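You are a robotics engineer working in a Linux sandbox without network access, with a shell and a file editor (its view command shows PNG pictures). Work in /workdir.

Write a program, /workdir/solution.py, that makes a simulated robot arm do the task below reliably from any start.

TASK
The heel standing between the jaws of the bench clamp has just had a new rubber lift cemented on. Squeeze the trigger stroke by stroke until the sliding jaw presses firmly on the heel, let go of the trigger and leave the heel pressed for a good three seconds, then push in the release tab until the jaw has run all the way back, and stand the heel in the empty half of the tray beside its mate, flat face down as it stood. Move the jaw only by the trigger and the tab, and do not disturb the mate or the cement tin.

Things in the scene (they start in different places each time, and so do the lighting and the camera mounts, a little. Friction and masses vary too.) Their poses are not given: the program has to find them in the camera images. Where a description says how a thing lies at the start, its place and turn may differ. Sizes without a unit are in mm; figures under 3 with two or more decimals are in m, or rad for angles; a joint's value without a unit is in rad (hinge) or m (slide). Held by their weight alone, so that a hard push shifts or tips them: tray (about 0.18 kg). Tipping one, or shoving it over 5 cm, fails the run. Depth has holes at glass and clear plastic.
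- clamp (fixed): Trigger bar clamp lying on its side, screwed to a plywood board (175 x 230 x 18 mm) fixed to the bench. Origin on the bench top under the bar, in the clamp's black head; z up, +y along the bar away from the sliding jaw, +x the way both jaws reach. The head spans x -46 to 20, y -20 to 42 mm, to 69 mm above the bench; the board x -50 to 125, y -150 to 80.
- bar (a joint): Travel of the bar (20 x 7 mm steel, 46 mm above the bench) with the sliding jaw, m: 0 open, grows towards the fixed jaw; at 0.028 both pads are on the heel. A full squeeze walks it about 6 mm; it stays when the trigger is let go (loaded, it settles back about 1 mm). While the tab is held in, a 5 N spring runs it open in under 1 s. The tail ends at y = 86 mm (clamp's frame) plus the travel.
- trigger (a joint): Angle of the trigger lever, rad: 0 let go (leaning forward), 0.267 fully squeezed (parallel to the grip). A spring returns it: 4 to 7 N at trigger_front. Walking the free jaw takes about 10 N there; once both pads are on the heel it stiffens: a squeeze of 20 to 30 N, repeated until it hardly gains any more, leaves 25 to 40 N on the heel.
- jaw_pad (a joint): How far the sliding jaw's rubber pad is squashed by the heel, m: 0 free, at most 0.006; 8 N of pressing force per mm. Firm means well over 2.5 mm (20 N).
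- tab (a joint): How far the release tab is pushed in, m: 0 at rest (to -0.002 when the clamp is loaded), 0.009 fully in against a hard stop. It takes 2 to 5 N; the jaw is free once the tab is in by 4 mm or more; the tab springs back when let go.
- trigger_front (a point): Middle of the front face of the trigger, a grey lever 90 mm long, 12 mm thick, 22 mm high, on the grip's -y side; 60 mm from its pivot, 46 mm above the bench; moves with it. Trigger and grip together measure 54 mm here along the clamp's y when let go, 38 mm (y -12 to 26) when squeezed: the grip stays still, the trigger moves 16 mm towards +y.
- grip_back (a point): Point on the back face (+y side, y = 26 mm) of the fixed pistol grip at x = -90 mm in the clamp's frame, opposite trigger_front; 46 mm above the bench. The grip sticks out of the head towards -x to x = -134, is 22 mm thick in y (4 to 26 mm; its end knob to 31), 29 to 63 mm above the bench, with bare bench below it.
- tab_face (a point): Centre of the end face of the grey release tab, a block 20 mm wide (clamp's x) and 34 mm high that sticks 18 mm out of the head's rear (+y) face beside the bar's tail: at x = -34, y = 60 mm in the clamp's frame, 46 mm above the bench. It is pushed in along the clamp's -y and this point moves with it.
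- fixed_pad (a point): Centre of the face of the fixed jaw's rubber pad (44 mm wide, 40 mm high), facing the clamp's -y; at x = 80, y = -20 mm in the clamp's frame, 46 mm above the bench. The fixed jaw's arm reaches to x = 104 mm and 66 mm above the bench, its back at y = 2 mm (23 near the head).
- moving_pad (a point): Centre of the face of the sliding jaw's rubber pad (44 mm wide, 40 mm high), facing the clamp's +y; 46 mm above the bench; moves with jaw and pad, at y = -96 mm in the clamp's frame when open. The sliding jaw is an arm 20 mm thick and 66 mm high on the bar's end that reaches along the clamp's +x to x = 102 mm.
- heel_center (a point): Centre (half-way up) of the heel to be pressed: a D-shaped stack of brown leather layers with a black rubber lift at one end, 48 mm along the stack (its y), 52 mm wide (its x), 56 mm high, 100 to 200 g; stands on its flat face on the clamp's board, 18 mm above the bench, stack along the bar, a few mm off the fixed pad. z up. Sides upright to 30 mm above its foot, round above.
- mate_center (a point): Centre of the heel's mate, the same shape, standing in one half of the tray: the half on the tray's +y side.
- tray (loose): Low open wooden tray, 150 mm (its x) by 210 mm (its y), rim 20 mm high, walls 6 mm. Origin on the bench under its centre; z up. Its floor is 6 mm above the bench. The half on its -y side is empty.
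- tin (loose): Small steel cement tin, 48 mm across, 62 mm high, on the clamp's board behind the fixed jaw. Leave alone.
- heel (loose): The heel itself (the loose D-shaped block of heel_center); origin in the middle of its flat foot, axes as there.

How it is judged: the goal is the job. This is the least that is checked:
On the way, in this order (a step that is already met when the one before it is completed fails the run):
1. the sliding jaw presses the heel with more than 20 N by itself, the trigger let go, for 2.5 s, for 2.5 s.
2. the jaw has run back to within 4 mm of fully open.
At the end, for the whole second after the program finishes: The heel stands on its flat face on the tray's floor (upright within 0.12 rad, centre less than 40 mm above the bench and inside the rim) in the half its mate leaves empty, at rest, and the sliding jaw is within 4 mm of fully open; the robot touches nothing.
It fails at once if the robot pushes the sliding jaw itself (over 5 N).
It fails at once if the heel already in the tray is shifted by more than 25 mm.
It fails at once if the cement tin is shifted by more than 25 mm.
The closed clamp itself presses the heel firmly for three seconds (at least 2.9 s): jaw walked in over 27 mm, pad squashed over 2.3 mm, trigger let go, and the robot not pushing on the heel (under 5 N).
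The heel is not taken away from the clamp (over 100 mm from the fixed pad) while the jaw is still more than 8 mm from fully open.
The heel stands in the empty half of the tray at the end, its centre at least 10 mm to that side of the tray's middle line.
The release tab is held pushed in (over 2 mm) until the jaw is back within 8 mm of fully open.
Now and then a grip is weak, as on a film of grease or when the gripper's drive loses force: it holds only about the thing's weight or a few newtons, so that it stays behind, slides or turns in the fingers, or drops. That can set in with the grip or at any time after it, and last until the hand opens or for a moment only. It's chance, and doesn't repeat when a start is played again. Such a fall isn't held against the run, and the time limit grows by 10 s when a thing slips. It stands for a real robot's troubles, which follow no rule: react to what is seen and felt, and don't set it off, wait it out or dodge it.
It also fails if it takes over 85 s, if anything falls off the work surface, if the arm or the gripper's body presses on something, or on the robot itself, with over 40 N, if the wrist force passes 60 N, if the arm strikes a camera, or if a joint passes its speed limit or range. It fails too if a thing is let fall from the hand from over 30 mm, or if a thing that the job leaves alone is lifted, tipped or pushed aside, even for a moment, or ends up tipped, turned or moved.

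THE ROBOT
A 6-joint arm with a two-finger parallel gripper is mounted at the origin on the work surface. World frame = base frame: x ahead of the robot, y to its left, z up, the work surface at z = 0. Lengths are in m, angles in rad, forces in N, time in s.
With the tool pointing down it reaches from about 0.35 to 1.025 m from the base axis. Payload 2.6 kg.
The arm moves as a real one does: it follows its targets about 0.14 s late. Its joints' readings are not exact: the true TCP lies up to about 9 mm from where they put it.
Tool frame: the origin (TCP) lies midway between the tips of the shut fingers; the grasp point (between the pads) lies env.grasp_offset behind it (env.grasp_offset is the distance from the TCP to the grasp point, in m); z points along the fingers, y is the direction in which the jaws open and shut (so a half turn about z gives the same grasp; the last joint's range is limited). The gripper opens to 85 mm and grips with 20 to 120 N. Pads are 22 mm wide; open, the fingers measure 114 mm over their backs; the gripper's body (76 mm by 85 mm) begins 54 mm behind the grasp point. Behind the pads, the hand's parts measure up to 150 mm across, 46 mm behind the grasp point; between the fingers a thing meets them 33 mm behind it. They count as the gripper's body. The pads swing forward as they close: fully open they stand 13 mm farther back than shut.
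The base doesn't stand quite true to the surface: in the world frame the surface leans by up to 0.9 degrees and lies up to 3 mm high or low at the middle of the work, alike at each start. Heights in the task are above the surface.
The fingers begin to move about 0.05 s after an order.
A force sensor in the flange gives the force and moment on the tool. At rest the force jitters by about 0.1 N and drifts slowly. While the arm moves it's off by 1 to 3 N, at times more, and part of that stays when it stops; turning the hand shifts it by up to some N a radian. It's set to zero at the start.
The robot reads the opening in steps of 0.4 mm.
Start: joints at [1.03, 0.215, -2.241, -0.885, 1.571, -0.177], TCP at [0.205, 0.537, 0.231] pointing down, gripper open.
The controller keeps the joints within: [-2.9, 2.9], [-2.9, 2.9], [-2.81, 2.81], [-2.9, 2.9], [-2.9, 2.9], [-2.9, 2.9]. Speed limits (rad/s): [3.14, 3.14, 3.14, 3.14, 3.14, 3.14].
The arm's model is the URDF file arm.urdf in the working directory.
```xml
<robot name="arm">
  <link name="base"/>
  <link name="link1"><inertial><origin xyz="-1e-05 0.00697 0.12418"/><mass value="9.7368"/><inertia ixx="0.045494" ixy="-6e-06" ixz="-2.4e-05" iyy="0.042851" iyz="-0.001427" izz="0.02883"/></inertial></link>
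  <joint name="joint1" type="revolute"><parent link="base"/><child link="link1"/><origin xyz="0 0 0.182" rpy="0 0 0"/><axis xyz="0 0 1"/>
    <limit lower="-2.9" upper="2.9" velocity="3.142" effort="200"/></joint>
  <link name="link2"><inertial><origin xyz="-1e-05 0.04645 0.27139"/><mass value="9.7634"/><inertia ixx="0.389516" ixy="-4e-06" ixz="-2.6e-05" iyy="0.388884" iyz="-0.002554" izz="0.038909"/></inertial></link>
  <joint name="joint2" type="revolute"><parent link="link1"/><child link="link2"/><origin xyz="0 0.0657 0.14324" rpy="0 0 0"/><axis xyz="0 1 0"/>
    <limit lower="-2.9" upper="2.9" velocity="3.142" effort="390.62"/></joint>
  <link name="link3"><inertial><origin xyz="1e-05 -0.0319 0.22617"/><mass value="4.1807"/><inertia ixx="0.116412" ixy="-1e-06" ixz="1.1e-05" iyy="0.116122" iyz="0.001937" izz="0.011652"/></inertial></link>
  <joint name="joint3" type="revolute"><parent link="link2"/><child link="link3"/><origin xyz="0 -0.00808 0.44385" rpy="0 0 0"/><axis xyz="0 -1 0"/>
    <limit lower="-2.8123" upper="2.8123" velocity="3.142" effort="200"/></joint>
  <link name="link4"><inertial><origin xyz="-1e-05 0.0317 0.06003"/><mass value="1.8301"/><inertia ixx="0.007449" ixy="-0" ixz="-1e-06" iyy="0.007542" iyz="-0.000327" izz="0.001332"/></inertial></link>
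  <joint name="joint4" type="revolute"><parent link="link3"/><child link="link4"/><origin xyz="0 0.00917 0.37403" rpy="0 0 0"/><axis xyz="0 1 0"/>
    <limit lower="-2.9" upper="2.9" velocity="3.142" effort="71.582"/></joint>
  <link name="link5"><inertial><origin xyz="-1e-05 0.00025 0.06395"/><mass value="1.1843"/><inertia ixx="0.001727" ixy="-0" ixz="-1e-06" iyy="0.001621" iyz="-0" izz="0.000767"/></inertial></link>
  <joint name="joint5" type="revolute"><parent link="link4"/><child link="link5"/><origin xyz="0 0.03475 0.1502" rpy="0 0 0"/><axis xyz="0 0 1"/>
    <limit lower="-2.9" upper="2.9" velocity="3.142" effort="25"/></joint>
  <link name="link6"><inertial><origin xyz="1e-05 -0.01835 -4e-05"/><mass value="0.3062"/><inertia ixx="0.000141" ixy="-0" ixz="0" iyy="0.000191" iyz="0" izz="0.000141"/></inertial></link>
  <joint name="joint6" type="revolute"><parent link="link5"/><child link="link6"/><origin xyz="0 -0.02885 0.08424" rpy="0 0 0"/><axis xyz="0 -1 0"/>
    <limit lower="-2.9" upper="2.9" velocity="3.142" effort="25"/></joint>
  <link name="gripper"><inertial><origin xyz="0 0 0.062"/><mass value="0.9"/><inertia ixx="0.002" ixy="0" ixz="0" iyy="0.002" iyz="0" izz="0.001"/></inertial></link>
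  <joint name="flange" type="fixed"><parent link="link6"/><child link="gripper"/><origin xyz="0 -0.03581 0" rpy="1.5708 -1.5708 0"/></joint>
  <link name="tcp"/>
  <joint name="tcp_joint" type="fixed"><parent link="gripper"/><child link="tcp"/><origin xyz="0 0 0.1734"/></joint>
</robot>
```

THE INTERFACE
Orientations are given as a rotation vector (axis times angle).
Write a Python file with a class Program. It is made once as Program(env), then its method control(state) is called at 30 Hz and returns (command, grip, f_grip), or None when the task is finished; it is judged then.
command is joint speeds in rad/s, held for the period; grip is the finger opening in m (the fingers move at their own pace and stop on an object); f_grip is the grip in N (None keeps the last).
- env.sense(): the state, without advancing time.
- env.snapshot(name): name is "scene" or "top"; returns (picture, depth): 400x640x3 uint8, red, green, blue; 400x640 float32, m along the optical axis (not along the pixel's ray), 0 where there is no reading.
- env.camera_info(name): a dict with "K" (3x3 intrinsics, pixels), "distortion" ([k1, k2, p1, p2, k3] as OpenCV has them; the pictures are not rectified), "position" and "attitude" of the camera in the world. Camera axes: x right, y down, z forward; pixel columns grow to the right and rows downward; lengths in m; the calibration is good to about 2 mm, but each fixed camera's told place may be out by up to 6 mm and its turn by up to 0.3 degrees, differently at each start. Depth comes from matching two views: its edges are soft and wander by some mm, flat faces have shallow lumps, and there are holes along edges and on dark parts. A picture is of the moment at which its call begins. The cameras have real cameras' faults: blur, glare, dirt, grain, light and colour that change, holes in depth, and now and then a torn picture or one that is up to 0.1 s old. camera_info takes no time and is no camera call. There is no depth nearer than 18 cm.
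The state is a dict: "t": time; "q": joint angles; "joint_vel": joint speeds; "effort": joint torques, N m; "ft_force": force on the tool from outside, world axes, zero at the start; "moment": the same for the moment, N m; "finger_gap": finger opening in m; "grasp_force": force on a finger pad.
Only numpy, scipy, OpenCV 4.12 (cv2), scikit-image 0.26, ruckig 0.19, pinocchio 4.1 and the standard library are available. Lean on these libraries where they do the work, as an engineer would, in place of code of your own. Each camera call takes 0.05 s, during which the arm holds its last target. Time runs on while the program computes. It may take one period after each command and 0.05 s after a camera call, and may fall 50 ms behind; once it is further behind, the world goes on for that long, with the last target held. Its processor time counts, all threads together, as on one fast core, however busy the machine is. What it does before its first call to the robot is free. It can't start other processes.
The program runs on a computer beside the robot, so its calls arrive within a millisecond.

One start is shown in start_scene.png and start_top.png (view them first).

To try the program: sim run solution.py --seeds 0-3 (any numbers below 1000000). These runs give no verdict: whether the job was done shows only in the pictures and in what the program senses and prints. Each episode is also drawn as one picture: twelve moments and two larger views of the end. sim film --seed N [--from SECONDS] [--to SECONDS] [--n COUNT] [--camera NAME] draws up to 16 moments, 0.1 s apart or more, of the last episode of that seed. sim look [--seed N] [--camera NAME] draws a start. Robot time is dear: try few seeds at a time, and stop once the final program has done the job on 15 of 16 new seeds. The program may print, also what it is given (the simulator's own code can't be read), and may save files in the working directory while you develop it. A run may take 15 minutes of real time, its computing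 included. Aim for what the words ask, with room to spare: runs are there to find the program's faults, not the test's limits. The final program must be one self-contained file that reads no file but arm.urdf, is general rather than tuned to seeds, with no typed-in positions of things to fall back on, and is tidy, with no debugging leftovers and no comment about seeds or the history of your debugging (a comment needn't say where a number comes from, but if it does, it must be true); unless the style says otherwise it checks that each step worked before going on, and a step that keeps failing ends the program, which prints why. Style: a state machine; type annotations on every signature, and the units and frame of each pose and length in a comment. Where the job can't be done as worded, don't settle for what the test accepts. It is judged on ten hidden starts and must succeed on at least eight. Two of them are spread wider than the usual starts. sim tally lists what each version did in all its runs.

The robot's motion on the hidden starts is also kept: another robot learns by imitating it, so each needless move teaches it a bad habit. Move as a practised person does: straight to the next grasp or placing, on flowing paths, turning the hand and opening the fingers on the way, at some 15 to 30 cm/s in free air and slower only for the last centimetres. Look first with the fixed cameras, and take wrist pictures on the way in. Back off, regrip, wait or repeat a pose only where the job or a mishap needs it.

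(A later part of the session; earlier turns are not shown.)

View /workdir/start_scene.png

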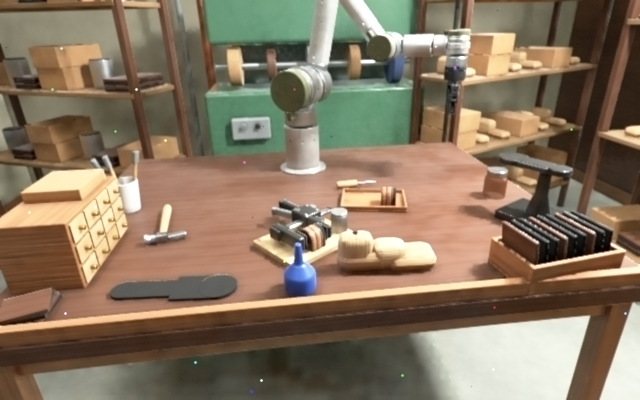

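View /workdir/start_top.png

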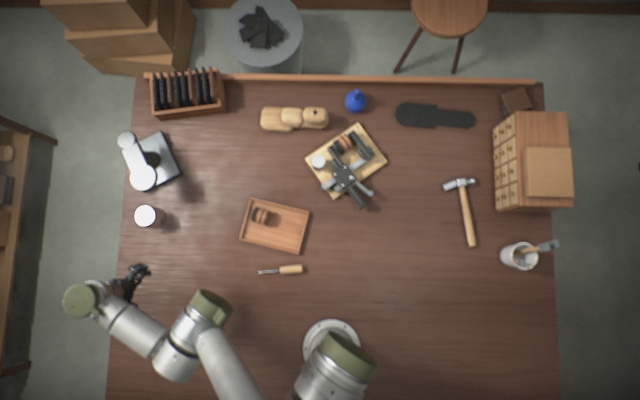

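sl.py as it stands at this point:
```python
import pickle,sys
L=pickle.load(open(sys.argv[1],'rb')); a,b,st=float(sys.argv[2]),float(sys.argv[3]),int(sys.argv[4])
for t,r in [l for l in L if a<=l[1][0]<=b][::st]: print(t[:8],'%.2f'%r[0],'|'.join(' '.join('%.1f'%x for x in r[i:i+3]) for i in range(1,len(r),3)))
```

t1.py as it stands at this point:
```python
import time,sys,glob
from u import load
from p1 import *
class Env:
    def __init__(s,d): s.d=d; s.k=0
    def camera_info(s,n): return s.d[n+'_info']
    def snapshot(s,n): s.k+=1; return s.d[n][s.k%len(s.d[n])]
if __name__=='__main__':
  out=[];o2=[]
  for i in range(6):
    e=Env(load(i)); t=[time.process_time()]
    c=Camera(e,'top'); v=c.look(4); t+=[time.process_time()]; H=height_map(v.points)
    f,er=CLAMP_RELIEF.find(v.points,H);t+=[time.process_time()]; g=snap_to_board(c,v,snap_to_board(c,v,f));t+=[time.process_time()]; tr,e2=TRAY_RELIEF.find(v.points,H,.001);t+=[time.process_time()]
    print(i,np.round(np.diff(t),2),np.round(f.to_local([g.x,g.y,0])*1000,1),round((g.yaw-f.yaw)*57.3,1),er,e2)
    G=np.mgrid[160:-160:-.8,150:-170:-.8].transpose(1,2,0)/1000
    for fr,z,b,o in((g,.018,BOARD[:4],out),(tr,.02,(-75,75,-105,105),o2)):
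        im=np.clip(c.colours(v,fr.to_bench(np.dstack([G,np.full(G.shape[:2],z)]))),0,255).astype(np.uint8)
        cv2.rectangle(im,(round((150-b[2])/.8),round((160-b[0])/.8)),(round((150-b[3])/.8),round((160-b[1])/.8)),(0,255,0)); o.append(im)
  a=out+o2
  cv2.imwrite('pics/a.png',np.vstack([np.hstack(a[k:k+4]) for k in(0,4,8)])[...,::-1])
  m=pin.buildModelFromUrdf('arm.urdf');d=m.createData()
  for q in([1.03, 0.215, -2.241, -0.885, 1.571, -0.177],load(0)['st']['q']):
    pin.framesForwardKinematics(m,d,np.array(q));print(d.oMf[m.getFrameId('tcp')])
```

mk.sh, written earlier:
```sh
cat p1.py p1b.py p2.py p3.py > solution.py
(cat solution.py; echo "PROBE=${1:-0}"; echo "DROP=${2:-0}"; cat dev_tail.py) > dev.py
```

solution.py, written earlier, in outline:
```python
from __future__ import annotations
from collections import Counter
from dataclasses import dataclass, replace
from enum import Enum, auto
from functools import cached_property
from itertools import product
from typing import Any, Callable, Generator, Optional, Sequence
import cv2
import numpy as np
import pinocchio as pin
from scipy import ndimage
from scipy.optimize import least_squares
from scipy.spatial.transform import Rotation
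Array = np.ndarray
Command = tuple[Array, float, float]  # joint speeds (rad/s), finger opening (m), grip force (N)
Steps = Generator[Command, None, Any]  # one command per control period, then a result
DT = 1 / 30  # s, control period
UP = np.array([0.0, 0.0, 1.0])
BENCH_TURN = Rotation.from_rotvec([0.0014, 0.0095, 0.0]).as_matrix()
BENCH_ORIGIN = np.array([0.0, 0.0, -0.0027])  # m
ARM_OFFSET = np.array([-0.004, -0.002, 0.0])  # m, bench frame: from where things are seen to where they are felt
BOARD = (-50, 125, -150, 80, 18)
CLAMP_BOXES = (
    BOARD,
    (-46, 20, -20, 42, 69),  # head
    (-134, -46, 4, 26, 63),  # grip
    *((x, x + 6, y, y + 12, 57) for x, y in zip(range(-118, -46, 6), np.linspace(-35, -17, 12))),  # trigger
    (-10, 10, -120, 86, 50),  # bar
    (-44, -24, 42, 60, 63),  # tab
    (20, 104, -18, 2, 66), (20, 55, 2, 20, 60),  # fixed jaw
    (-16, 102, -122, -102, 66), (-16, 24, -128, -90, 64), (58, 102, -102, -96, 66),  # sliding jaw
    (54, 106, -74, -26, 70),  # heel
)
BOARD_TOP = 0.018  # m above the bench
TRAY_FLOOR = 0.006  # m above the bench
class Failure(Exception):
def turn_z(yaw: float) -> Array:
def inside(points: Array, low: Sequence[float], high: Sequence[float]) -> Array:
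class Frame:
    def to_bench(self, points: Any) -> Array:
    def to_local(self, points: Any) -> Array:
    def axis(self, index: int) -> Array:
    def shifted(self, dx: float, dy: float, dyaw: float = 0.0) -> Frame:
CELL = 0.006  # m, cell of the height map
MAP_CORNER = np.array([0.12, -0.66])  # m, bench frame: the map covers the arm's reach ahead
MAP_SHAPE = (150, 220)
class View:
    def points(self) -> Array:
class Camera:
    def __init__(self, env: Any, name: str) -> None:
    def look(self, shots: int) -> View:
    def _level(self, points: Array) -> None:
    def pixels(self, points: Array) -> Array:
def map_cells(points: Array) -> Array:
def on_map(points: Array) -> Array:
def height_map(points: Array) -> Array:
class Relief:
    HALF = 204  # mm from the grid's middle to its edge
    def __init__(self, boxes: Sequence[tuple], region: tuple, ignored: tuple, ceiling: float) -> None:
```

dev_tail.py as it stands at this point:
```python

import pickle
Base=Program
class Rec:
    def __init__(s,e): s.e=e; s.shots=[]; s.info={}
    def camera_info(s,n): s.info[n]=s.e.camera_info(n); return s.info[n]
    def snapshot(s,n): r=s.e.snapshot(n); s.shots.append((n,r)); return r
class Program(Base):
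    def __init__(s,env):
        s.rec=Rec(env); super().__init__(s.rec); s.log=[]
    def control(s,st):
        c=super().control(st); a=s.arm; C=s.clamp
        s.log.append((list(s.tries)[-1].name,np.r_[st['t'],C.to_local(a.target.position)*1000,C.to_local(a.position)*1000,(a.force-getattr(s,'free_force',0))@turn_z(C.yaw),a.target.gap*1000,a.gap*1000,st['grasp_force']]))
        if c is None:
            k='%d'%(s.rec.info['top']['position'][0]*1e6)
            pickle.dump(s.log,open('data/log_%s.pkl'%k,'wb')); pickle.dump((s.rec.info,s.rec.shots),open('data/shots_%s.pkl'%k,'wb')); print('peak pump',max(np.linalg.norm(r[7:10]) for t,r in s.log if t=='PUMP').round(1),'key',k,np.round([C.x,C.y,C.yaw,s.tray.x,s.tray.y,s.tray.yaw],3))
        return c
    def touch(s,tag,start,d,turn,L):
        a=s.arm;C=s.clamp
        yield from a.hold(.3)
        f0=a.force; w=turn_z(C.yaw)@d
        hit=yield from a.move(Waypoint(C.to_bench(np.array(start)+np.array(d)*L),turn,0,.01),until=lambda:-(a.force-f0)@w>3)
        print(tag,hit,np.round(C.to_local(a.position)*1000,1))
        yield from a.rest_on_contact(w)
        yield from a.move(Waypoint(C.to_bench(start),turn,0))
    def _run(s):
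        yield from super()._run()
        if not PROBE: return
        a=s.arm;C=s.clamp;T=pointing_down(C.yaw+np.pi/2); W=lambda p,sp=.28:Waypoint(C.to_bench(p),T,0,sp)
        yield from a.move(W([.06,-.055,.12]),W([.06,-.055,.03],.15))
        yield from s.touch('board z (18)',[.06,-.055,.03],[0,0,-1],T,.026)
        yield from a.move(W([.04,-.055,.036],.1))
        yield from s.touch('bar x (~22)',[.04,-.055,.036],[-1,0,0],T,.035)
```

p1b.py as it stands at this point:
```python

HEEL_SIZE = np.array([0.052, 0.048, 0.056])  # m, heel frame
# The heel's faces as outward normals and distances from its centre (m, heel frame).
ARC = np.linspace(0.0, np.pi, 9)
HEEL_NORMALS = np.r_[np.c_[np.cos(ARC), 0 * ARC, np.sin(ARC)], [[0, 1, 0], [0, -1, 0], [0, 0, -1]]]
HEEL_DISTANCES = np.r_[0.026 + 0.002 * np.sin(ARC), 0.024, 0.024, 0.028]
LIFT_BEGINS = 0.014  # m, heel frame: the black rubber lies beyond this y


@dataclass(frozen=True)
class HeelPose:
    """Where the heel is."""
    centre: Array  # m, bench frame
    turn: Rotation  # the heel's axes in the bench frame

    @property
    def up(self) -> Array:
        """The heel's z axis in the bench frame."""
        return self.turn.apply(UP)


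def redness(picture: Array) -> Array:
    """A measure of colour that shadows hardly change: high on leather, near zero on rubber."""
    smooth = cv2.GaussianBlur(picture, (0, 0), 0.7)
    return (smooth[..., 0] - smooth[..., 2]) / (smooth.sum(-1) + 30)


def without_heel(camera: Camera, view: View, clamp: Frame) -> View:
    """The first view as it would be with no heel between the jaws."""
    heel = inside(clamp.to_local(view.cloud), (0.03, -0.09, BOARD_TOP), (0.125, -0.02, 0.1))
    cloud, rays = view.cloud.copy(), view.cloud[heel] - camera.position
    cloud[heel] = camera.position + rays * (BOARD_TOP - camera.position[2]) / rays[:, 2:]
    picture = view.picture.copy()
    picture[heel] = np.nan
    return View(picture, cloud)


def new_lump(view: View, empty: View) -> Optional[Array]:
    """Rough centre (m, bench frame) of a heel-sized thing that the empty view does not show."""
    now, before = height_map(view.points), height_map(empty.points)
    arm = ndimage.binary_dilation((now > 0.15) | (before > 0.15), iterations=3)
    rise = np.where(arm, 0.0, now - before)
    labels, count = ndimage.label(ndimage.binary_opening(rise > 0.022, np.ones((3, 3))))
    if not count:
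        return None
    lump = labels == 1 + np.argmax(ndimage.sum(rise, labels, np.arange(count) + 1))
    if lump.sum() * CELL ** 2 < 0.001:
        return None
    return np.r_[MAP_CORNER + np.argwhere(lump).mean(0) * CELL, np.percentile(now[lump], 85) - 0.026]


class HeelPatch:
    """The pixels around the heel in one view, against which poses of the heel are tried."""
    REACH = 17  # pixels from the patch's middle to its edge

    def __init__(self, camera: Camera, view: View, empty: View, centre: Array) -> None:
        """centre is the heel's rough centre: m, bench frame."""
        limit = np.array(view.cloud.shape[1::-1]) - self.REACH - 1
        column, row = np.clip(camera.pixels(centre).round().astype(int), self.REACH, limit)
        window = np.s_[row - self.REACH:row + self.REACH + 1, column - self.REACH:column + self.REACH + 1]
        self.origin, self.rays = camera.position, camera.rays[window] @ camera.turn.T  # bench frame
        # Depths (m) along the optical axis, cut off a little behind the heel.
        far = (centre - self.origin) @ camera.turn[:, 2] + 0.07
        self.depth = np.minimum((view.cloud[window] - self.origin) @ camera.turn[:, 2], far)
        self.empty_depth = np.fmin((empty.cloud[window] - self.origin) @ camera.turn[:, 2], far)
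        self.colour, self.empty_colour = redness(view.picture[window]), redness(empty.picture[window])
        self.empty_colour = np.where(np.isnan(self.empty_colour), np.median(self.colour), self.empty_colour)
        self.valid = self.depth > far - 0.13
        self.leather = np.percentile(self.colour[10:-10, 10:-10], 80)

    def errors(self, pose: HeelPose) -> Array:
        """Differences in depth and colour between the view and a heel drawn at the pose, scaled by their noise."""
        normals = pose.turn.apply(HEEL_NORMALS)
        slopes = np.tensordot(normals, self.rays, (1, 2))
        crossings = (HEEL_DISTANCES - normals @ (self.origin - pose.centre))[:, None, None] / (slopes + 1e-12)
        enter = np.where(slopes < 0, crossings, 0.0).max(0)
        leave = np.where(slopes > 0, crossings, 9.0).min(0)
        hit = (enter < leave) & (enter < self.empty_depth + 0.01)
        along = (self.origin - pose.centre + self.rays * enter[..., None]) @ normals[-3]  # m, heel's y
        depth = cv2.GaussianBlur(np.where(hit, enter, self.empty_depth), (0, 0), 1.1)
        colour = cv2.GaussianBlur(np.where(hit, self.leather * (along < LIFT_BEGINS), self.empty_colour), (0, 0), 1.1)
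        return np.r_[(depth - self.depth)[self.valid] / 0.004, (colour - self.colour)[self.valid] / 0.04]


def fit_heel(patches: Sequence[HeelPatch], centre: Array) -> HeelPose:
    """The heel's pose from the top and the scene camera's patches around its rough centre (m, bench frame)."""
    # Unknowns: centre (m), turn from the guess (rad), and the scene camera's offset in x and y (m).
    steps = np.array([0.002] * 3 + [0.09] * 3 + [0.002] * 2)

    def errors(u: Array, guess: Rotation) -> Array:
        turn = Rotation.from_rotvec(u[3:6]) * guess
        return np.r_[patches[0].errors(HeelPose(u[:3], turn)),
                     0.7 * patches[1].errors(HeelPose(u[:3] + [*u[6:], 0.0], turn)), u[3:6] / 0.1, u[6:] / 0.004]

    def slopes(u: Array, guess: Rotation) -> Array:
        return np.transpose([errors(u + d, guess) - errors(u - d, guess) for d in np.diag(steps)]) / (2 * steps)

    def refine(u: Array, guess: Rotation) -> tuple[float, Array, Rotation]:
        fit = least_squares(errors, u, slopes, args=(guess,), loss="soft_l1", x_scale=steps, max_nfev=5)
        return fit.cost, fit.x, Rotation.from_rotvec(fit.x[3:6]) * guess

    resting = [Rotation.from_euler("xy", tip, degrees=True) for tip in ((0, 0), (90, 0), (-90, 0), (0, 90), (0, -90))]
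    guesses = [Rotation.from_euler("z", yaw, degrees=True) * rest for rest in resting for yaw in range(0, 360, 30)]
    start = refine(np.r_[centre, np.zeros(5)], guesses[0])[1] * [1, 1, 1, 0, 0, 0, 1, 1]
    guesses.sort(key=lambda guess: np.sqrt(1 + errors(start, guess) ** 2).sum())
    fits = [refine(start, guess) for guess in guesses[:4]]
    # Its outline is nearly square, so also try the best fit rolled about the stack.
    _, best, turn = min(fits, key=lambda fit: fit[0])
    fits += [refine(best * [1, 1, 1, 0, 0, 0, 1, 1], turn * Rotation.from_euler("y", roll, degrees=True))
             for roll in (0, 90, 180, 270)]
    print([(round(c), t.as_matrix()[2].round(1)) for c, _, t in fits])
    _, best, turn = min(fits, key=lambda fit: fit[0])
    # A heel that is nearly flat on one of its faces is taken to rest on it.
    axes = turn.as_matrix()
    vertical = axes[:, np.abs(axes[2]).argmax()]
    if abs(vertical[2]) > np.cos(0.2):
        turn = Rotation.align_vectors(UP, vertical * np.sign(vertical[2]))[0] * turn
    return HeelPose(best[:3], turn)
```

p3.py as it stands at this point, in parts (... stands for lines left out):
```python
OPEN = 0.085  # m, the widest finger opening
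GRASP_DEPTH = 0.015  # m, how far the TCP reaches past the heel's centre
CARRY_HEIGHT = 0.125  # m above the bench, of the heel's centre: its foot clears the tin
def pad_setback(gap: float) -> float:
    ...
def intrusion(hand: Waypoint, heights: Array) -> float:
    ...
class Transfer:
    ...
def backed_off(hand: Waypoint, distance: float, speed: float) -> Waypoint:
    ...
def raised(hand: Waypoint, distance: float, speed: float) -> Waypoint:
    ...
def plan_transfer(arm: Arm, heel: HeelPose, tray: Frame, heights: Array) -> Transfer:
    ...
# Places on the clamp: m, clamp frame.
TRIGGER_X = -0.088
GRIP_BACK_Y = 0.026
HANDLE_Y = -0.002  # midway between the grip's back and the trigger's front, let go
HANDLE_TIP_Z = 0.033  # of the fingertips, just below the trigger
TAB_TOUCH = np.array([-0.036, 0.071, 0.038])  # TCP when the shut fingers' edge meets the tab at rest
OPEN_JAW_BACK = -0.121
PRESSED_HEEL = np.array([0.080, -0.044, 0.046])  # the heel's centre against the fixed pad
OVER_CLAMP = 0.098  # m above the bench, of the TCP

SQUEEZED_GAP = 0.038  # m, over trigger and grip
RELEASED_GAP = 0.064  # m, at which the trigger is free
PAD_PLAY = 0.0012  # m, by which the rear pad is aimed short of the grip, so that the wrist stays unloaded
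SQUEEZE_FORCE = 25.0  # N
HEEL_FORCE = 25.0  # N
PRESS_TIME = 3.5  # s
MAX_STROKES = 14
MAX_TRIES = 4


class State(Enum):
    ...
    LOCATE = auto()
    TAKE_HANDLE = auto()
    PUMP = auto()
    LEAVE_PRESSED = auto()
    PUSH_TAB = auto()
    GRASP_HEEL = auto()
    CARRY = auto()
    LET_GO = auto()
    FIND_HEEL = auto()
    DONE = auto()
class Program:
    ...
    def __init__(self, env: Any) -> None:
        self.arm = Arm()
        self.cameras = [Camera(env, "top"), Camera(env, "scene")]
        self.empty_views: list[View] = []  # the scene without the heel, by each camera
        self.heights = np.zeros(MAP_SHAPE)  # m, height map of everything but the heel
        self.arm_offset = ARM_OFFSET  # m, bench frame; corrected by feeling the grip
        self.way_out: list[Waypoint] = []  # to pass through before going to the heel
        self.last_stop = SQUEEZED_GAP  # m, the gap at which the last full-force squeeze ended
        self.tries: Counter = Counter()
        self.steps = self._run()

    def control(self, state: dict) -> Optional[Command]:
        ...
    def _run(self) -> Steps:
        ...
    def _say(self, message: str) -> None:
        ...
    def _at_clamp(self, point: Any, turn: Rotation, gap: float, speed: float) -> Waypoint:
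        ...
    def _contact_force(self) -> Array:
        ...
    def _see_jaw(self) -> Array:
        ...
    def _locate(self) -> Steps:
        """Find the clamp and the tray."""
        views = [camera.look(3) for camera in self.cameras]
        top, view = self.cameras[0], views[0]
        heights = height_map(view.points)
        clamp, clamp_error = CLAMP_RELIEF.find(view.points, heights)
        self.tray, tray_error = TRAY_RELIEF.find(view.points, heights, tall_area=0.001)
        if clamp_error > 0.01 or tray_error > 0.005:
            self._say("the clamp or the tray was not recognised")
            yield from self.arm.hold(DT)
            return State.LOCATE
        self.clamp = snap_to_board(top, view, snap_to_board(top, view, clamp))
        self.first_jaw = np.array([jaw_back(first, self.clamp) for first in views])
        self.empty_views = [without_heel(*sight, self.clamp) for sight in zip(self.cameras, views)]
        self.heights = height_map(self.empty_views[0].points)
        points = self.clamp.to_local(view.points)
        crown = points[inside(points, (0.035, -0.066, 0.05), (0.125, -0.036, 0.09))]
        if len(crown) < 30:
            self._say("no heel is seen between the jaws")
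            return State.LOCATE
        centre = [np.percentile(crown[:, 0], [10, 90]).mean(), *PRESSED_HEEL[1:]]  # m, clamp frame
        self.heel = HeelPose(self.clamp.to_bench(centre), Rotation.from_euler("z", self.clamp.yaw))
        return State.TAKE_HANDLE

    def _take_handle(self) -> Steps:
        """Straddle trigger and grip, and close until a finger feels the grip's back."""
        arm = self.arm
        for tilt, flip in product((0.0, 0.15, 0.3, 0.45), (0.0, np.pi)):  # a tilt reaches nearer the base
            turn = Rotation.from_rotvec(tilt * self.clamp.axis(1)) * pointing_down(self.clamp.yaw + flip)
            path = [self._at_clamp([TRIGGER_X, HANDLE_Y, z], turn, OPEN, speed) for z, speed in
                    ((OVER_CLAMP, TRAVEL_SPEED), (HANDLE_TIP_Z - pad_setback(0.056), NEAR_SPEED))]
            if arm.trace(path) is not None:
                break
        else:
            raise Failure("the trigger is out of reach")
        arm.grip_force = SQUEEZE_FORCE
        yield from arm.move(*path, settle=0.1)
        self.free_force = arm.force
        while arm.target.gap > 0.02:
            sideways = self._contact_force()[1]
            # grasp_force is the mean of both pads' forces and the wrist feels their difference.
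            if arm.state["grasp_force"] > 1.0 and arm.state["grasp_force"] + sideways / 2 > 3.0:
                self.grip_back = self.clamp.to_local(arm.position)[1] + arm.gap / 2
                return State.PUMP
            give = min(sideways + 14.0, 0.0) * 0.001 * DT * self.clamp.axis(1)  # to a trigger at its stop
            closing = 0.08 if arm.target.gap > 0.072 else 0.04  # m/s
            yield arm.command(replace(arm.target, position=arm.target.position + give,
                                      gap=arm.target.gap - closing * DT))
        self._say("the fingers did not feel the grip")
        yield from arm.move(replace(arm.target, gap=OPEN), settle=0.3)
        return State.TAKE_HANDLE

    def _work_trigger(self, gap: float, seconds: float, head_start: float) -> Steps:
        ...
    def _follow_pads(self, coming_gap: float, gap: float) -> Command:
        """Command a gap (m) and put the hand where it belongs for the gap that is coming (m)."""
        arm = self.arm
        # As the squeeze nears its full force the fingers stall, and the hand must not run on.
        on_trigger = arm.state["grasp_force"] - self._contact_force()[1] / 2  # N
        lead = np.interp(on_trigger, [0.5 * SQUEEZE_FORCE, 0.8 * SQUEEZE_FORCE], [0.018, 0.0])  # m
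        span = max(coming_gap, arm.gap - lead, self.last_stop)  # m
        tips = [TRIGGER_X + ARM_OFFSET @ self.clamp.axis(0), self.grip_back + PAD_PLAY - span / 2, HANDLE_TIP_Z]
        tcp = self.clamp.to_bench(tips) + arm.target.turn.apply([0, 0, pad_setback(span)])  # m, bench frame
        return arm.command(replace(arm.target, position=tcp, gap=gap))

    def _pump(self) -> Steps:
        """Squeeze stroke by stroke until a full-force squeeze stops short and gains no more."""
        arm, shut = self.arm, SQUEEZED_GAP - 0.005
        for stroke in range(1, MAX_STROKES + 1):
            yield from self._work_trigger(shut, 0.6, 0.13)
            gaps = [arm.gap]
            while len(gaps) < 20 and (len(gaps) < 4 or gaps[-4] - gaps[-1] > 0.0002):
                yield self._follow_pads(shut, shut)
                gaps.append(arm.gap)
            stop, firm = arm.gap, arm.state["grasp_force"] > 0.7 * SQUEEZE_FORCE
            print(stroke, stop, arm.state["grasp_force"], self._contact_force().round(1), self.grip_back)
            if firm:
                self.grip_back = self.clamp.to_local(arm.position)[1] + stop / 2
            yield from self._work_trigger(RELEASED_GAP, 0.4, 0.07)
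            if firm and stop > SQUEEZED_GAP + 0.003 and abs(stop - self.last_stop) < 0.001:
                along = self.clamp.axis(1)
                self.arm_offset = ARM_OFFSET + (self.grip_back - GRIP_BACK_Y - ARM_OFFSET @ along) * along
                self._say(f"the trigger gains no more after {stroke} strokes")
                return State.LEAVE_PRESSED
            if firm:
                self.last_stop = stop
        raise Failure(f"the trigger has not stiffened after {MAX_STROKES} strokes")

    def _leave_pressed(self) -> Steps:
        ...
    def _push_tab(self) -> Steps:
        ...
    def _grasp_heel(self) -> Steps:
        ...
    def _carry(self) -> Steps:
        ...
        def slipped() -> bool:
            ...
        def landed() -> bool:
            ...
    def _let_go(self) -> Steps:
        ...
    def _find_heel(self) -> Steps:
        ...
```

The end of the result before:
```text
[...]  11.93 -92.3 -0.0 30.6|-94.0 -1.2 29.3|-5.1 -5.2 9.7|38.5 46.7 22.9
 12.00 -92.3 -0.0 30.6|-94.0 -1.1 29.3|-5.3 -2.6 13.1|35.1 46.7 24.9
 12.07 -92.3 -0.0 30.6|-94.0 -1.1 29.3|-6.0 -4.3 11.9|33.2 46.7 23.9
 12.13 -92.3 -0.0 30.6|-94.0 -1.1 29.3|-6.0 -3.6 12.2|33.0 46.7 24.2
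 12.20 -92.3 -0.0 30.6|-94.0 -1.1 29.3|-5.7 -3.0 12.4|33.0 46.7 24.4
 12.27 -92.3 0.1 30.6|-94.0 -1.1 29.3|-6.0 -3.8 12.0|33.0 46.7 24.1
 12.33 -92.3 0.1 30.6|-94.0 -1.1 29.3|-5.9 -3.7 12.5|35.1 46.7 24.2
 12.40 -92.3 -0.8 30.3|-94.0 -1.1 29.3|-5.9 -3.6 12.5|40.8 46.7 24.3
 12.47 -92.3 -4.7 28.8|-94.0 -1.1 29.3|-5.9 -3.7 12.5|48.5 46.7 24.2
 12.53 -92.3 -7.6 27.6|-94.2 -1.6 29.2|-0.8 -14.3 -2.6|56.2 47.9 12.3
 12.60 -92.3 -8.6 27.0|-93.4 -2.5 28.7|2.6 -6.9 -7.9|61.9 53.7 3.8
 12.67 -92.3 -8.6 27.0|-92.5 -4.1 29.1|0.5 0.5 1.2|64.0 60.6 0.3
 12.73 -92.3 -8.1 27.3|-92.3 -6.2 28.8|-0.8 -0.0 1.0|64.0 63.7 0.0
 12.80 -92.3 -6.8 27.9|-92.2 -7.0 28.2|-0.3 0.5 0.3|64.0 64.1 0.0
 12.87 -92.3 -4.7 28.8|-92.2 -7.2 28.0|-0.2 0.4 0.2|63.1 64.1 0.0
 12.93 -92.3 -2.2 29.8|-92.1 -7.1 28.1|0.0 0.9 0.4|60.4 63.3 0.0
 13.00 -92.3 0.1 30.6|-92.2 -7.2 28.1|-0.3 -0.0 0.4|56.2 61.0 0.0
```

```bash
cd /workdir; python3 sl.py data/log_313127.pkl 23.3 24.9 2; sim film --seed 1 --from 23.4 --to 25.2 --n 9
cat > t2.py <<'E'
import sys,pickle,time
from solution import *
info,shots=pickle.load(open('data/shots_%s.pkl'%sys.argv[1],'rb'))
from itertools import groupby
groups=[(n,[r for _,r in g]) for n,g in groupby(shots,key=lambda s:s[0])]
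class Env:
    def camera_info(s,n): return info[n]
    def snapshot(s,n): return s.q.pop(0)
e=Env(); cams=[Camera(e,'top'),Camera(e,'scene')]
def look(i,n):
    out=[]
    for k in(0,1): e.q=list(groups[i+k][1]); out.append(cams[k].look(n))
    return out
v=look(0,3); f,_=CLAMP_RELIEF.find(v[0].points,height_map(v[0].points)); C=snap_to_board(cams[0],v[0],f)
E=[without_heel(c,w,C) for c,w in zip(cams,v)]
rows=[]
for i,(n,g) in enumerate(groups):
    if n=='top' and len(g)==4:
        w=look(i,4); c=new_lump(w[0],E[0]); print(c)
        if c is None: continue
        t=time.process_time(); h=fit_heel([HeelPatch(*s,c) for s in zip(cams,w,E)],c); print(time.process_time()-t,C.to_local(h.centre),h.turn.as_matrix().round(2))
        prof=[(.026,-.028)]+[(.026*np.cos(a),.002+.026*np.sin(a)) for a in ARC]+[(-.026,-.028)]
        r=[]
        for cam,x in zip(cams,w):
            u=cam.pixels(c).round().astype(int); im=cv2.resize(cv2.getRectSubPix(x.picture.astype(np.uint8),(51,51),tuple(u.astype(float))),None,fx=7,fy=7,interpolation=cv2.INTER_CUBIC); r.append(im.copy())
            for y,col in((.024,(0,255,255)),(-.024,(0,255,0))):
                p=cam.pixels(h.centre+h.turn.apply([(a,y,b) for a,b in prof])); cv2.polylines(im,[((p-u+25.5)*7).astype(np.int32)],True,col)
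            r.append(im)
        rows.append(np.hstack(r))
cv2.imwrite('pics/h_%s.png'%sys.argv[1],np.vstack(rows)[...,::-1])
E
python3 - <<'E'
s=open('p1b.py').read()
a=s.index("    now, before = height_map");b=s.index("class HeelPatch")
s=s[:a]+'''    now, before = view.cloud[..., 2], empty.cloud[..., 2]  # m above the bench
    arm = ndimage.binary_dilation((now > 0.15) | (before > 0.15), iterations=4)
    rise = np.nan_to_num(now - before) * (on_map(view.cloud) & ~arm)
    labels, count = ndimage.label(ndimage.binary_opening(ndimage.binary_closing(rise > 0.02), np.ones((4, 4))))
    if not count:
        return None
    lump = view.cloud[(labels == 1 + np.argmax(ndimage.sum(rise, labels, np.arange(count) + 1))) & (rise > 0)]
    if len(lump) < 90:
        return None
    return np.r_[lump[:, :2].mean(0), np.percentile(lump[:, 2], 85) - 0.026]


'''+s[b:]
open('p1b.py','w').write(s)
s=open('p3.py').read()
s=s.replace("SQUEEZE_FORCE = 25.0","SQUEEZE_FORCE = 27.0").replace("abs(stop - self.last_stop) < 0.001","abs(stop - self.last_stop) < 0.0013")
s=s.replace('''        tips = [TRIGGER_X +''','''        # The hand gives way to the pads' drag across the squeeze, and comes back once they are free.
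        if arm.state["grasp_force"] > 3.0:
            self.give = np.clip(self.give + DRAG_GIVE * DT * self._contact_force() * [1, 0, 1], -0.003, 0.003)
        else:
            self.give = 0.7 * self.give
        tips = self.give + [TRIGGER_X +''').replace("SQUEEZE_FORCE = 27","DRAG_GIVE = 0.00015  # m/s per N\nSQUEEZE_FORCE = 27")
s=s.replace("        self.tries: Counter","        self.give = np.zeros(3)  # m, clamp frame: how far the hand has yielded in this stroke\n        self.tries: Counter")
s=s.replace("else 0.04  # m/s","else 0.03  # m/s")
open('p3.py','w').write(s)
E
sh mk.sh 0; python3 t2.py 313127
```

View /workdir/pics/h_313127.png

```text
GRASP_HE 23.30 69.7 -47.8 31.0|69.5 -48.3 32.5|0.7 0.1 0.1|74.0 80.7 0.0
GRASP_HE 23.37 69.7 -47.8 31.0|69.6 -48.5 32.2|0.4 -0.3 0.0|68.7 75.3 0.0
GRASP_HE 23.43 69.7 -47.8 31.0|69.6 -48.6 32.0|0.5 0.1 0.1|63.3 70.3 0.0
GRASP_HE 23.50 69.7 -47.8 31.0|69.5 -48.6 31.8|0.3 0.0 0.0|58.0 64.8 0.0
GRASP_HE 23.57 69.7 -47.8 31.0|70.5 -48.7 32.3|3.7 2.2 2.1|52.7 59.4 1.1
GRASP_HE 23.63 69.7 -47.8 31.0|71.1 -48.9 32.8|4.3 1.7 3.2|47.3 54.0 1.5
GRASP_HE 23.70 69.7 -47.8 31.0|71.0 -49.1 32.9|1.9 1.4 3.9|42.0 51.3 25.7
GRASP_HE 23.77 69.7 -47.8 31.0|71.0 -49.1 32.9|1.7 1.3 5.9|36.7 51.3 25.9
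CARRY 23.83 69.7 -47.8 31.1|71.0 -49.1 32.9|1.3 1.0 6.8|36.7 51.3 25.9
CARRY 23.90 69.7 -48.1 32.0|70.8 -49.0 32.5|3.9 -0.2 2.7|36.7 51.3 27.1
CARRY 23.97 69.7 -48.8 34.5|70.4 -49.0 32.3|2.0 0.1 1.4|36.7 51.7 15.1
CARRY 24.03 69.7 -49.8 39.6|70.4 -49.0 32.2|2.4 0.8 0.6|36.7 51.7 12.4
CARRY 24.10 69.7 -50.8 47.8|69.9 -49.1 31.9|2.4 -0.2 0.7|36.7 51.7 12.2
CARRY 24.17 69.7 -51.5 58.7|67.7 -48.9 32.7|-0.6 1.1 -2.5|36.7 51.7 11.6
CARRY 24.23 69.7 -51.7 71.1|68.2 -50.4 39.7|-0.7 0.5 -2.3|36.7 51.7 8.4
CARRY 24.30 69.8 -51.2 84.0|69.8 -52.7 51.2|-0.6 -1.0 1.4|36.7 49.4 4.7
CARRY 24.37 69.9 -49.5 95.1|70.5 -53.8 63.7|0.6 -0.3 -1.2|36.7 39.8 0.0
CARRY 24.43 70.1 -48.2 102.8|70.7 -53.5 76.3|-0.1 -0.4 -0.8|36.7 36.7 0.0
CARRY 24.50 70.1 -47.6 107.1|70.9 -54.0 89.1|2.1 -0.7 0.1|36.7 36.7 0.0
CARRY 24.57 70.1 -47.4 107.9|71.0 -53.9 99.3|-0.3 -0.2 0.4|36.7 36.7 0.0
FIND_HEE 24.63 70.1 -47.4 108.0|70.9 -53.4 105.9|0.1 -0.1 -0.2|70.0 36.7 0.0
FIND_HEE 24.70 70.1 -47.4 108.8|70.6 -52.1 108.4|0.5 0.8 0.6|70.0 42.5 0.0
FIND_HEE 24.77 70.1 -47.4 111.9|69.7 -50.7 108.0|0.9 -0.2 -0.5|70.0 52.5 0.0
FIND_HEE 24.83 70.1 -46.9 118.3|69.0 -49.5 107.4|0.2 -0.0 -1.0|70.0 62.1 0.0
FIND_HEE 24.90 69.7 -44.2 127.2|68.6 -48.6 108.7|0.8 -0.3 -1.6|70.2 69.9 0.0
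picture: /workdir/pics/part_0_1.png
[ 0.57467369 -0.20078935  0.04553818]
[(1573, array([0.2, 0. , 1. ])), (1701, array([0. , 0.2, 1. ])), (1783, array([ 1. ,  0. , -0.2])), (1913, array([-1. , -0.1,  0.2])), (1552, array([0.2, 0. , 1. ])), (1788, array([-1. ,  0.1,  0.1])), (1783, array([-0.2,  0. , -1. ])), (1779, array([ 1. ,  0. , -0.2]))]
0.8227633059999999 [ 0.06957028 -0.04535413  0.0440776 ] [[ 0.94 -0.34  0.  ]
 [ 0.34  0.94  0.  ]
 [-0.   -0.    1.  ]]
```

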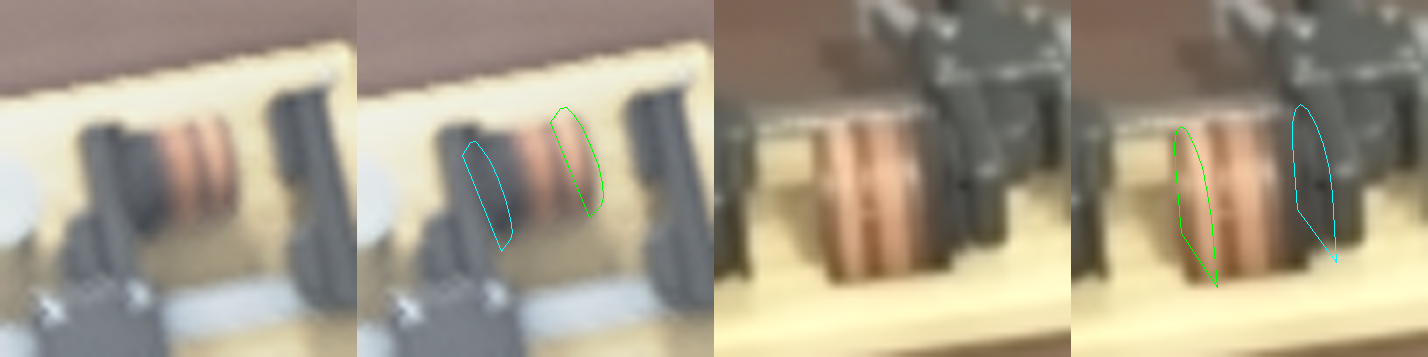

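```bash
cd /workdir; python3 - <<'E'
s=open('p1b.py').read()
a=s.index("def redness");b=s.index("def without_heel")
s=s[:a]+'''def tints(picture: Array) -> Array:
    """Redness, yellowness and a little of the brightness: a measure of colour that shadows hardly change."""
    red, green, blue = np.moveaxis(cv2.GaussianBlur(picture, (0, 0), 0.6), -1, 0)
    total = red + green + blue + 30
    return np.dstack([(red - green) / total, (green - blue) / total, 0.04 * np.log(total)])


def heel_across(camera: Camera, view: View, clamp: Frame) -> Optional[float]:
    """The x (m, clamp frame) of the red-brown heel between the jaws, or None if it is not there."""
    grid = np.stack(np.meshgrid(np.arange(0.04, 0.114, 0.001), np.arange(-0.066, -0.04, 0.002), [0.052]), -1)[:, :, 0]
    strip = cv2.remap(view.picture, camera.pixels(clamp.to_bench(grid)), None, cv2.INTER_LINEAR)
    redness = tints(strip)[..., 0].mean(0)
    if np.ptp(redness) < 0.012:
        return None
    return float(grid[0, redness > np.percentile(redness, [10, 75]).mean(), 0].mean())


'''+s[b:]
s=s.replace("redness(view.picture[window]), redness(empty.picture[window])","tints(view.picture[window]), tints(empty.picture[window])")
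s=s.replace("        self.empty_colour = np.where(np.isnan(self.empty_colour), np.median(self.colour), self.empty_colour)\n","")
s=s.replace("    heel = inside(clamp.to_local(view.cloud), (0.03, -0.09, BOARD_TOP), (0.125, -0.02, 0.1))","    local = clamp.to_local(view.cloud)\n    heel = inside(local, (0.03, -0.094, BOARD_TOP), (0.125, -0.02, 0.1))\n    board = inside(local, (-0.045, -0.145, BOARD_TOP - 0.006), (0.12, 0.075, BOARD_TOP + 0.006))")
s=s.replace("picture[heel] = np.nan","picture[heel] = np.median(picture[board], axis=0)")
s=s.replace("        self.leather = np.percentile(self.colour[10:-10, 10:-10], 80)\n","""        middle = self.colour[11:-11, 11:-11].reshape(-1, 3)
        self.leather = middle[middle[:, 0] >= np.percentile(middle[:, 0], 30)].mean(0)
        self.leather[0] = max(self.leather[0], 0.045)  # from here only the rubber may be in sight
        self.rubber = np.array([0.0, 0.0, np.percentile(self.colour[7:-7, 7:-7, 2], 3)])
""")
a=s.index("        colour = cv2.Gauss");b=s.index("def fit_heel")
s=s[:a]+'''        colour = self.empty_colour.copy()
        colour[hit] = np.where(along[hit, None] < LIFT_BEGINS, self.leather, self.rubber)
        miss = cv2.GaussianBlur(colour, (0, 0), 1.0) - self.colour
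        return np.r_[(depth - self.depth)[self.valid] / 0.006, miss[self.valid].ravel() / 0.015]


'''+s[b:]
s=s.replace("self.valid = self.depth > far - 0.13","# Every other pixel is enough, and those hidden by nearer things are left out.\n        self.valid = (self.depth > far - 0.13) & (np.indices(self.depth.shape).sum(0) % 2 == 0)")
s=s.replace("u[3:6] / 0.1,","u[3:6] / 0.01,").replace("LIFT_BEGINS = 0.014","LIFT_BEGINS = 0.013")
open('p1b.py','w').write(s)
s=open('p3.py').read()
a=s.index("        points = self.clamp.to_local(view.points)");b=s.index("        self.heel = HeelPose(self.clamp")
s=s[:a]+'''        across = heel_across(top, view, self.clamp)
        if across is None:
            self._say("no heel is seen between the jaws")
            return State.LOCATE
        print('across', round(across, 4), clamp_error, tray_error)
        centre = [across, PRESSED_HEEL_Y, BOARD_TOP + HEEL_SIZE[2] / 2]  # m, clamp frame
'''+s[b:]
s=s.replace("PRESSED_HEEL = np.array([0.080, -0.044, 0.046])","PRESSED_HEEL_Y = -0.044")
open('p3.py','w').write(s)
s=open('dev_tail.py').read()
s=s.replace("        if c is None:\n","""        s.tk+=1
        if DROP and c is not None and s.tries[State.CARRY]==1 and not s.tries[State.FIND_HEEL] and not s.tries[State.LET_GO]:
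            p,q=s.transfer.pick.position,s.transfer.place.position
            fr=np.linalg.norm((a.position-p)[:2])/np.linalg.norm((q-p)[:2])
            if s.t0 is None and fr>0.15+0.7*((s.rec.info['top']['position'][0]*1e5)%1): s.t0=s.tk; print('drop at',fr)
            if s.t0 and s.tk<s.t0+7: c=(c[0],.058,c[2])
        if c is None:
""").replace("s.log=[]\n","s.log=[]; s.tk=0; s.t0=None\n").replace("    def touch(","""    def _take_handle(s):
        if DROP:
            s.heel=replace(s.heel,centre=s.heel.centre-.004*s.clamp.axis(1)); return State.GRASP_HEEL
        return (yield from super()._take_handle())
    def touch(""")
open('dev_tail.py','w').write(s)
E
sh mk.sh 0 1; python3 t2.py 313127; python3 - <<'E'
from solution import *
from t1 import Env,load
for i in range(6):
    c=Camera(Env(load(i)),'top');v=c.look(3);f,_=CLAMP_RELIEF.find(v.points,height_map(v.points));print(heel_across(c,v,snap_to_board(c,v,snap_to_board(c,v,f))))
E
sim run dev.py --seeds 10-13
```

```text
[ 0.57467369 -0.20078935  0.04553818]
[(896, array([0., 0., 1.])), (768, array([0., 0., 1.])), (904, array([ 1. ,  0.2, -0.2])), (849, array([ 1. ,  0. , -0.1])), (749, array([0., 0., 1.])), (814, array([-1.,  0.,  0.])), (814, array([-0.1,  0. , -1. ])), (826, array([ 1. ,  0. , -0.1]))]
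1.109706836 [ 0.06957974 -0.04497387  0.044078  ] [[ 0.94 -0.34 -0.  ]
 [ 0.34  0.94  0.  ]
 [-0.   -0.    1.  ]]
0.08100000000000006
0.07100000000000004
0.07600000000000004
0.07200000000000004
0.07750000000000004
0.07000000000000003
seed 10: stopped at 35.01 s: the program stopped with an error, or used up its computing time (35.01 s, 1.48 s of it while the program computed)
  peaks (forces smoothed over 0.04 s; joint_speed as a share of its limit): {'wrist_N': 8.03, 'joint_speed': 0.52}
  printed:
    Traceback (most recent call last):
      File "/workdir/dev.py", line 1010, in control
        pickle.dump(s.log,open('data/log_%s.pkl'%k,'wb')); pickle.dump((s.rec.info,s.rec.shots),open('data/shots_%s.pkl'%k,'wb')); print('peak pump',max(np.linalg.norm(r[7:10]) for t,r in s.log if t=='PUMP').round(1),'key',k,np.round([C.x,C.y,C.yaw,s.tray.x,s.tray.y,s.tray.yaw],3))
                                                           ~~~~~~~~~~~^^^^^^^^^^^^^^^^^^^^^^^^^^^^^^^^^^^^^^^^^^^^^^^^^^^^^^^^^^^
    OSError: [Errno 27] File too large
    across 0.0775 0.006235365139761581 0.0028116442952318263
    drop at 0.8242638519802614
      8.3 s  the heel has slipped from the fingers
    [(998, array([ 0. , -0.1,  1. ])), (1029, array([ 1., -0., -0.])), (1080, array([ 1., -0., -0.])), (1066, array([-0. , -0.1,  1. ])), (988, array([ 0. , -0.1,  1. ])), (1032, array([-1. , -0.1,  0. ])), (1017, array([-0.1, -0.1, -1. ])), (995, array([ 1. , -0.1, -0.1]))]
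    heel [ 0.01  -0.007  0.027] [-0.208  0.393  0.027] [[0.87, -0.5, 0.0], [0.5, 0.87, -0.0], [-0.0, 0.0, 1.0]]
     10.5 s  the heel is found standing
     14.4 s  the heel has slipped from the fingers
    [(1065, array([ 0. , -0.1,  1. ])), (1119, array([ 1. , -0.1, -0.1])), (1117, array([ 0. , -0.1,  1. ])), (1159, array([ 0. , -0.1,  1. ])), (1045, array([ 0. , -0.1,  1. ])), (1132, array([-1. , -0.1,  0. ])), (1093, array([-0.1, -0.1, -1. ])), (1097, array([ 1. , -0.1, -0.1]))]
    heel [ 0.012 -0.006  0.027] [-0.207  0.394  0.027] [[0.88, -0.47, 0.0], [0.47, 0.88, 0.0], [-0.0, -0.0, 1.0]]
     16.4 s  the heel is found standing
    early -0.005585485756380544 0.051724
    crown 120 0.05121821720210477
    [(871, array([ 0., -1.,  0.])), (831, array([ 0., -1.,  0.])), (817, array([ 0. , -1. , -0.1])), (876, array([ 0. , -0.1,  1. ])), (806, array([ 0. , -1. , -0.1])), (824, array([ 0.1, -1. ,  0. ])), (850, array([-0. , -1. ,  0.1])), (763, array([-0.1, -1. , -0. ]))]
    heel [-0.002 -0.045  0.024] [-0.205  0.354  0.024] [[0.99, -0.0, -0.1], [0.1, 0.0, 0.99], [0.0, -1.0, 0.0]]
     25.6 s  the heel is found fallen over
    early 0.004634600323368376 0.052882
    crown 102 0.05460466284625961
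    [(961, array([ 0., -0.,  1.])), (963, array([-0., -0.,  1.])), (991, array([ 1. , -0. , -0.1])), (996, array([ 1. , -0. , -0.1])), (939, array([ 0., -0.,  1.])), (958, array([-1. , -0.1,  0. ])), (974, array([-0. , -0.1, -1. ])), (979, array([ 1. , -0.1, -0. ]))]
    heel [ 0.002 -0.06   0.03 ] [-0.196  0.341  0.03 ] [[0.94, -0.33, 0.0], [0.33, 0.94, -0.0], [-0.0, 0.0, 1.0]]
     34.6 s  done: the heel stands in the tray
seed 11: stopped at 19.44 s: the program stopped with an error, or used up its computing time (19.44 s, 0.53 s of it while the program computed)
  peaks (forces smoothed over 0.04 s; joint_speed as a share of its limit): {'wrist_N': 8.0, 'joint_speed': 0.64}
  printed:
    Traceback (most recent call last):
      File "/workdir/dev.py", line 1010, in control
        pickle.dump(s.log,open('data/log_%s.pkl'%k,'wb')); pickle.dump((s.rec.info,s.rec.shots),open('data/shots_%s.pkl'%k,'wb')); print('peak pump',max(np.linalg.norm(r[7:10]) for t,r in s.log if t=='PUMP').round(1),'key',k,np.round([C.x,C.y,C.yaw,s.tray.x,s.tray.y,s.tray.yaw],3))
                                                                                                                                                     ~~~^^^^^^^^^^^^^^^^^^^^^^^^^^^^^^^^^^^^^^^^^^^^^^^^^^^^^^^
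    ValueError: max() iterable argument is empty
    across 0.072 0.00463592872695628 0.0029132248555165537
    drop at 0.7398544938200331
      7.3 s  the heel has slipped from the fingers
    [(971, array([0. , 1. , 0.1])), (993, array([-0.1,  1. ,  0.1])), (993, array([-0.2,  1. , -0. ])), (992, array([-0.1,  1. , -0.1])), (944, array([-0. ,  1. ,  0.2])), (980, array([-0.2,  1. ,  0. ])), (975, array([-0. ,  1. , -0.2])), (907, array([ 0.2,  1. , -0. ]))]
    heel [-0.001 -0.176  0.023] [-0.209  0.154  0.023] [[1.0, 0.0, -0.09], [-0.09, 0.0, -1.0], [-0.0, 1.0, 0.0]]
      9.5 s  the heel is found fallen over
    early 0.0035564604795334104 0.051338
    crown 122 0.055979934359554576
    [(1005, array([0., 0., 1.])), (1040, array([0., 0., 1.])), (1035, array([0., 0., 1.])), (1042, array([-1.,  0.,  0.])), (1005, array([0., 0., 1.])), (1042, array([-1.,  0., -0.])), (1053, array([-0., -0., -1.])), (1047, array([ 1. , -0. , -0.2]))]
    heel [-0.002 -0.04   0.032] [-0.298  0.256  0.032] [[0.0, -1.0, -0.0], [1.0, 0.0, 0.0], [-0.0, -0.0, 1.0]]
     19.0 s  done: the heel stands in the tray
seed 12: stopped at 27.86 s: the program stopped with an error, or used up its computing time (27.86 s, 0.82 s of it while the program computed)
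  peaks (forces smoothed over 0.04 s; joint_speed as a share of its limit): {'wrist_N': 7.95, 'joint_speed': 0.53}
  printed:
    Traceback (most recent call last):
      File "/workdir/dev.py", line 1010, in control
        pickle.dump(s.log,open('data/log_%s.pkl'%k,'wb')); pickle.dump((s.rec.info,s.rec.shots),open('data/shots_%s.pkl'%k,'wb')); print('peak pump',max(np.linalg.norm(r[7:10]) for t,r in s.log if t=='PUMP').round(1),'key',k,np.round([C.x,C.y,C.yaw,s.tray.x,s.tray.y,s.tray.yaw],3))
                                                                                                                                                     ~~~^^^^^^^^^^^^^^^^^^^^^^^^^^^^^^^^^^^^^^^^^^^^^^^^^^^^^^^
    ValueError: max() iterable argument is empty
    across 0.072 0.005208583504385336 0.002756817063238774
    drop at 0.1764588810949459
      6.4 s  the heel has slipped from the fingers
    [(644, array([-0.1, -0. ,  1. ])), (697, array([ 1., -0.,  0.])), (652, array([ 0., -0.,  1.])), (662, array([-1., -0.,  0.])), (623, array([-0.1, -0. ,  1. ])), (661, array([-1. , -0. , -0.1])), (713, array([ 0.1, -0. , -1. ])), (664, array([ 1. , -0. ,  0.1]))]
    heel [ 0.058 -0.14   0.025] [0.028 0.134 0.025] [[0.12, -0.99, 0.0], [0.99, 0.12, 0.0], [0.0, 0.0, 1.0]]
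      8.5 s  the heel is found standing
    early -0.0016162384502357574 0.048636
    crown 146 0.05440271674080205
    [(706, array([ 1., -0.,  0.])), (817, array([-1. , -0.1,  0. ])), (838, array([-0.1, -0.1,  1. ])), (747, array([ 1. , -0. ,  0.1])), (693, array([ 1. , -0.1,  0. ])), (815, array([-0.1, -0.1,  1. ])), (815, array([-1. , -0.1, -0. ])), (733, array([ 0.1, -0.1, -1. ]))]
    heel [ 0.    -0.026  0.028] [-0.043  0.24   0.028] [[0.0, -1.0, -0.08], [0.0, 0.08, -1.0], [1.0, 0.0, 0.0]]
     17.8 s  the heel is found fallen over
    early 0.0021735086079010847 0.047864000000000004
    crown 141 0.05662926717014627
    [(695, array([-0., -0.,  1.])), (743, array([-1., -0., -0.])), (786, array([ 1., -0., -0.])), (808, array([ 0. , -0.1,  1. ])), (690, array([-0., -0.,  1.])), (747, array([-1., -0., -0.])), (783, array([-0. , -0.1, -1. ])), (776, array([ 1. , -0.1, -0.1]))]
    heel [ 0.    -0.043  0.03 ] [-0.041  0.222  0.03 ] [[0.01, -1.0, 0.0], [1.0, 0.01, -0.0], [0.0, 0.0, 1.0]]
     27.5 s  done: the heel stands in the tray
seed 13: stopped at 21.29 s: the arm or the gripper's body pressed on something with over 40 N (arm forearm on table_c0) (21.29 s, 0.88 s of it while the program computed)
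  peaks (forces smoothed over 0.04 s; joint_speed as a share of its limit): {'wrist_N': 38.15, 'joint_speed': 0.55}
  printed:
    across 0.0725 0.004748762231814878 0.002759250907032477
    drop at 0.5620833350334666
      6.9 s  the heel has slipped from the fingers
    [(1398, array([-0., -0.,  1.])), (1347, array([-0., -0.,  1.])), (1343, array([ 1., -0., -0.])), (1339, array([ 0. , -0.2,  1. ])), (1277, array([ 0. , -0.2,  1. ])), (1298, array([-1. , -0.2,  0. ])), (1304, array([-0. , -0.2, -1. ])), (1356, array([ 1. , -0.3, -0.1]))]
    heel [-0.026 -0.141  0.022] [-0.079  0.263  0.022] [[0.21, -0.95, -0.23], [0.98, 0.21, 0.03], [0.02, -0.24, 0.97]]
      9.2 s  the heel is found standing
    early 0.006222463304487152 0.04825
    crown 118 0.054919096055522164
    [(1547, array([-0., -1., -0.])), (1601, array([ 1., -0.,  0.])), (1615, array([ 0., -1.,  0.])), (1572, array([-0.1, -1. ,  0.1])), (1540, array([-0., -1.,  0.])), (1600, array([-0.1, -1. , -0.1])), (1625, array([ 0., -1.,  0.])), (1612, array([ 0., -1.,  0.]))]
    heel [-0.001 -0.034  0.028] [-0.049  0.368  0.028] [[-0.01, -0.0, -1.0], [1.0, 0.0, -0.01], [0.0, -1.0, 0.0]]
     18.7 s  the heel is found fallen over
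seed 10 drawn, picture: /workdir/pics/film_17_10.png
seed 11 drawn, picture: /workdir/pics/film_17_11.png
seed 12 drawn, picture: /workdir/pics/film_17_12.png
seed 13 drawn, picture: /workdir/pics/film_17_13.png
4 run
```

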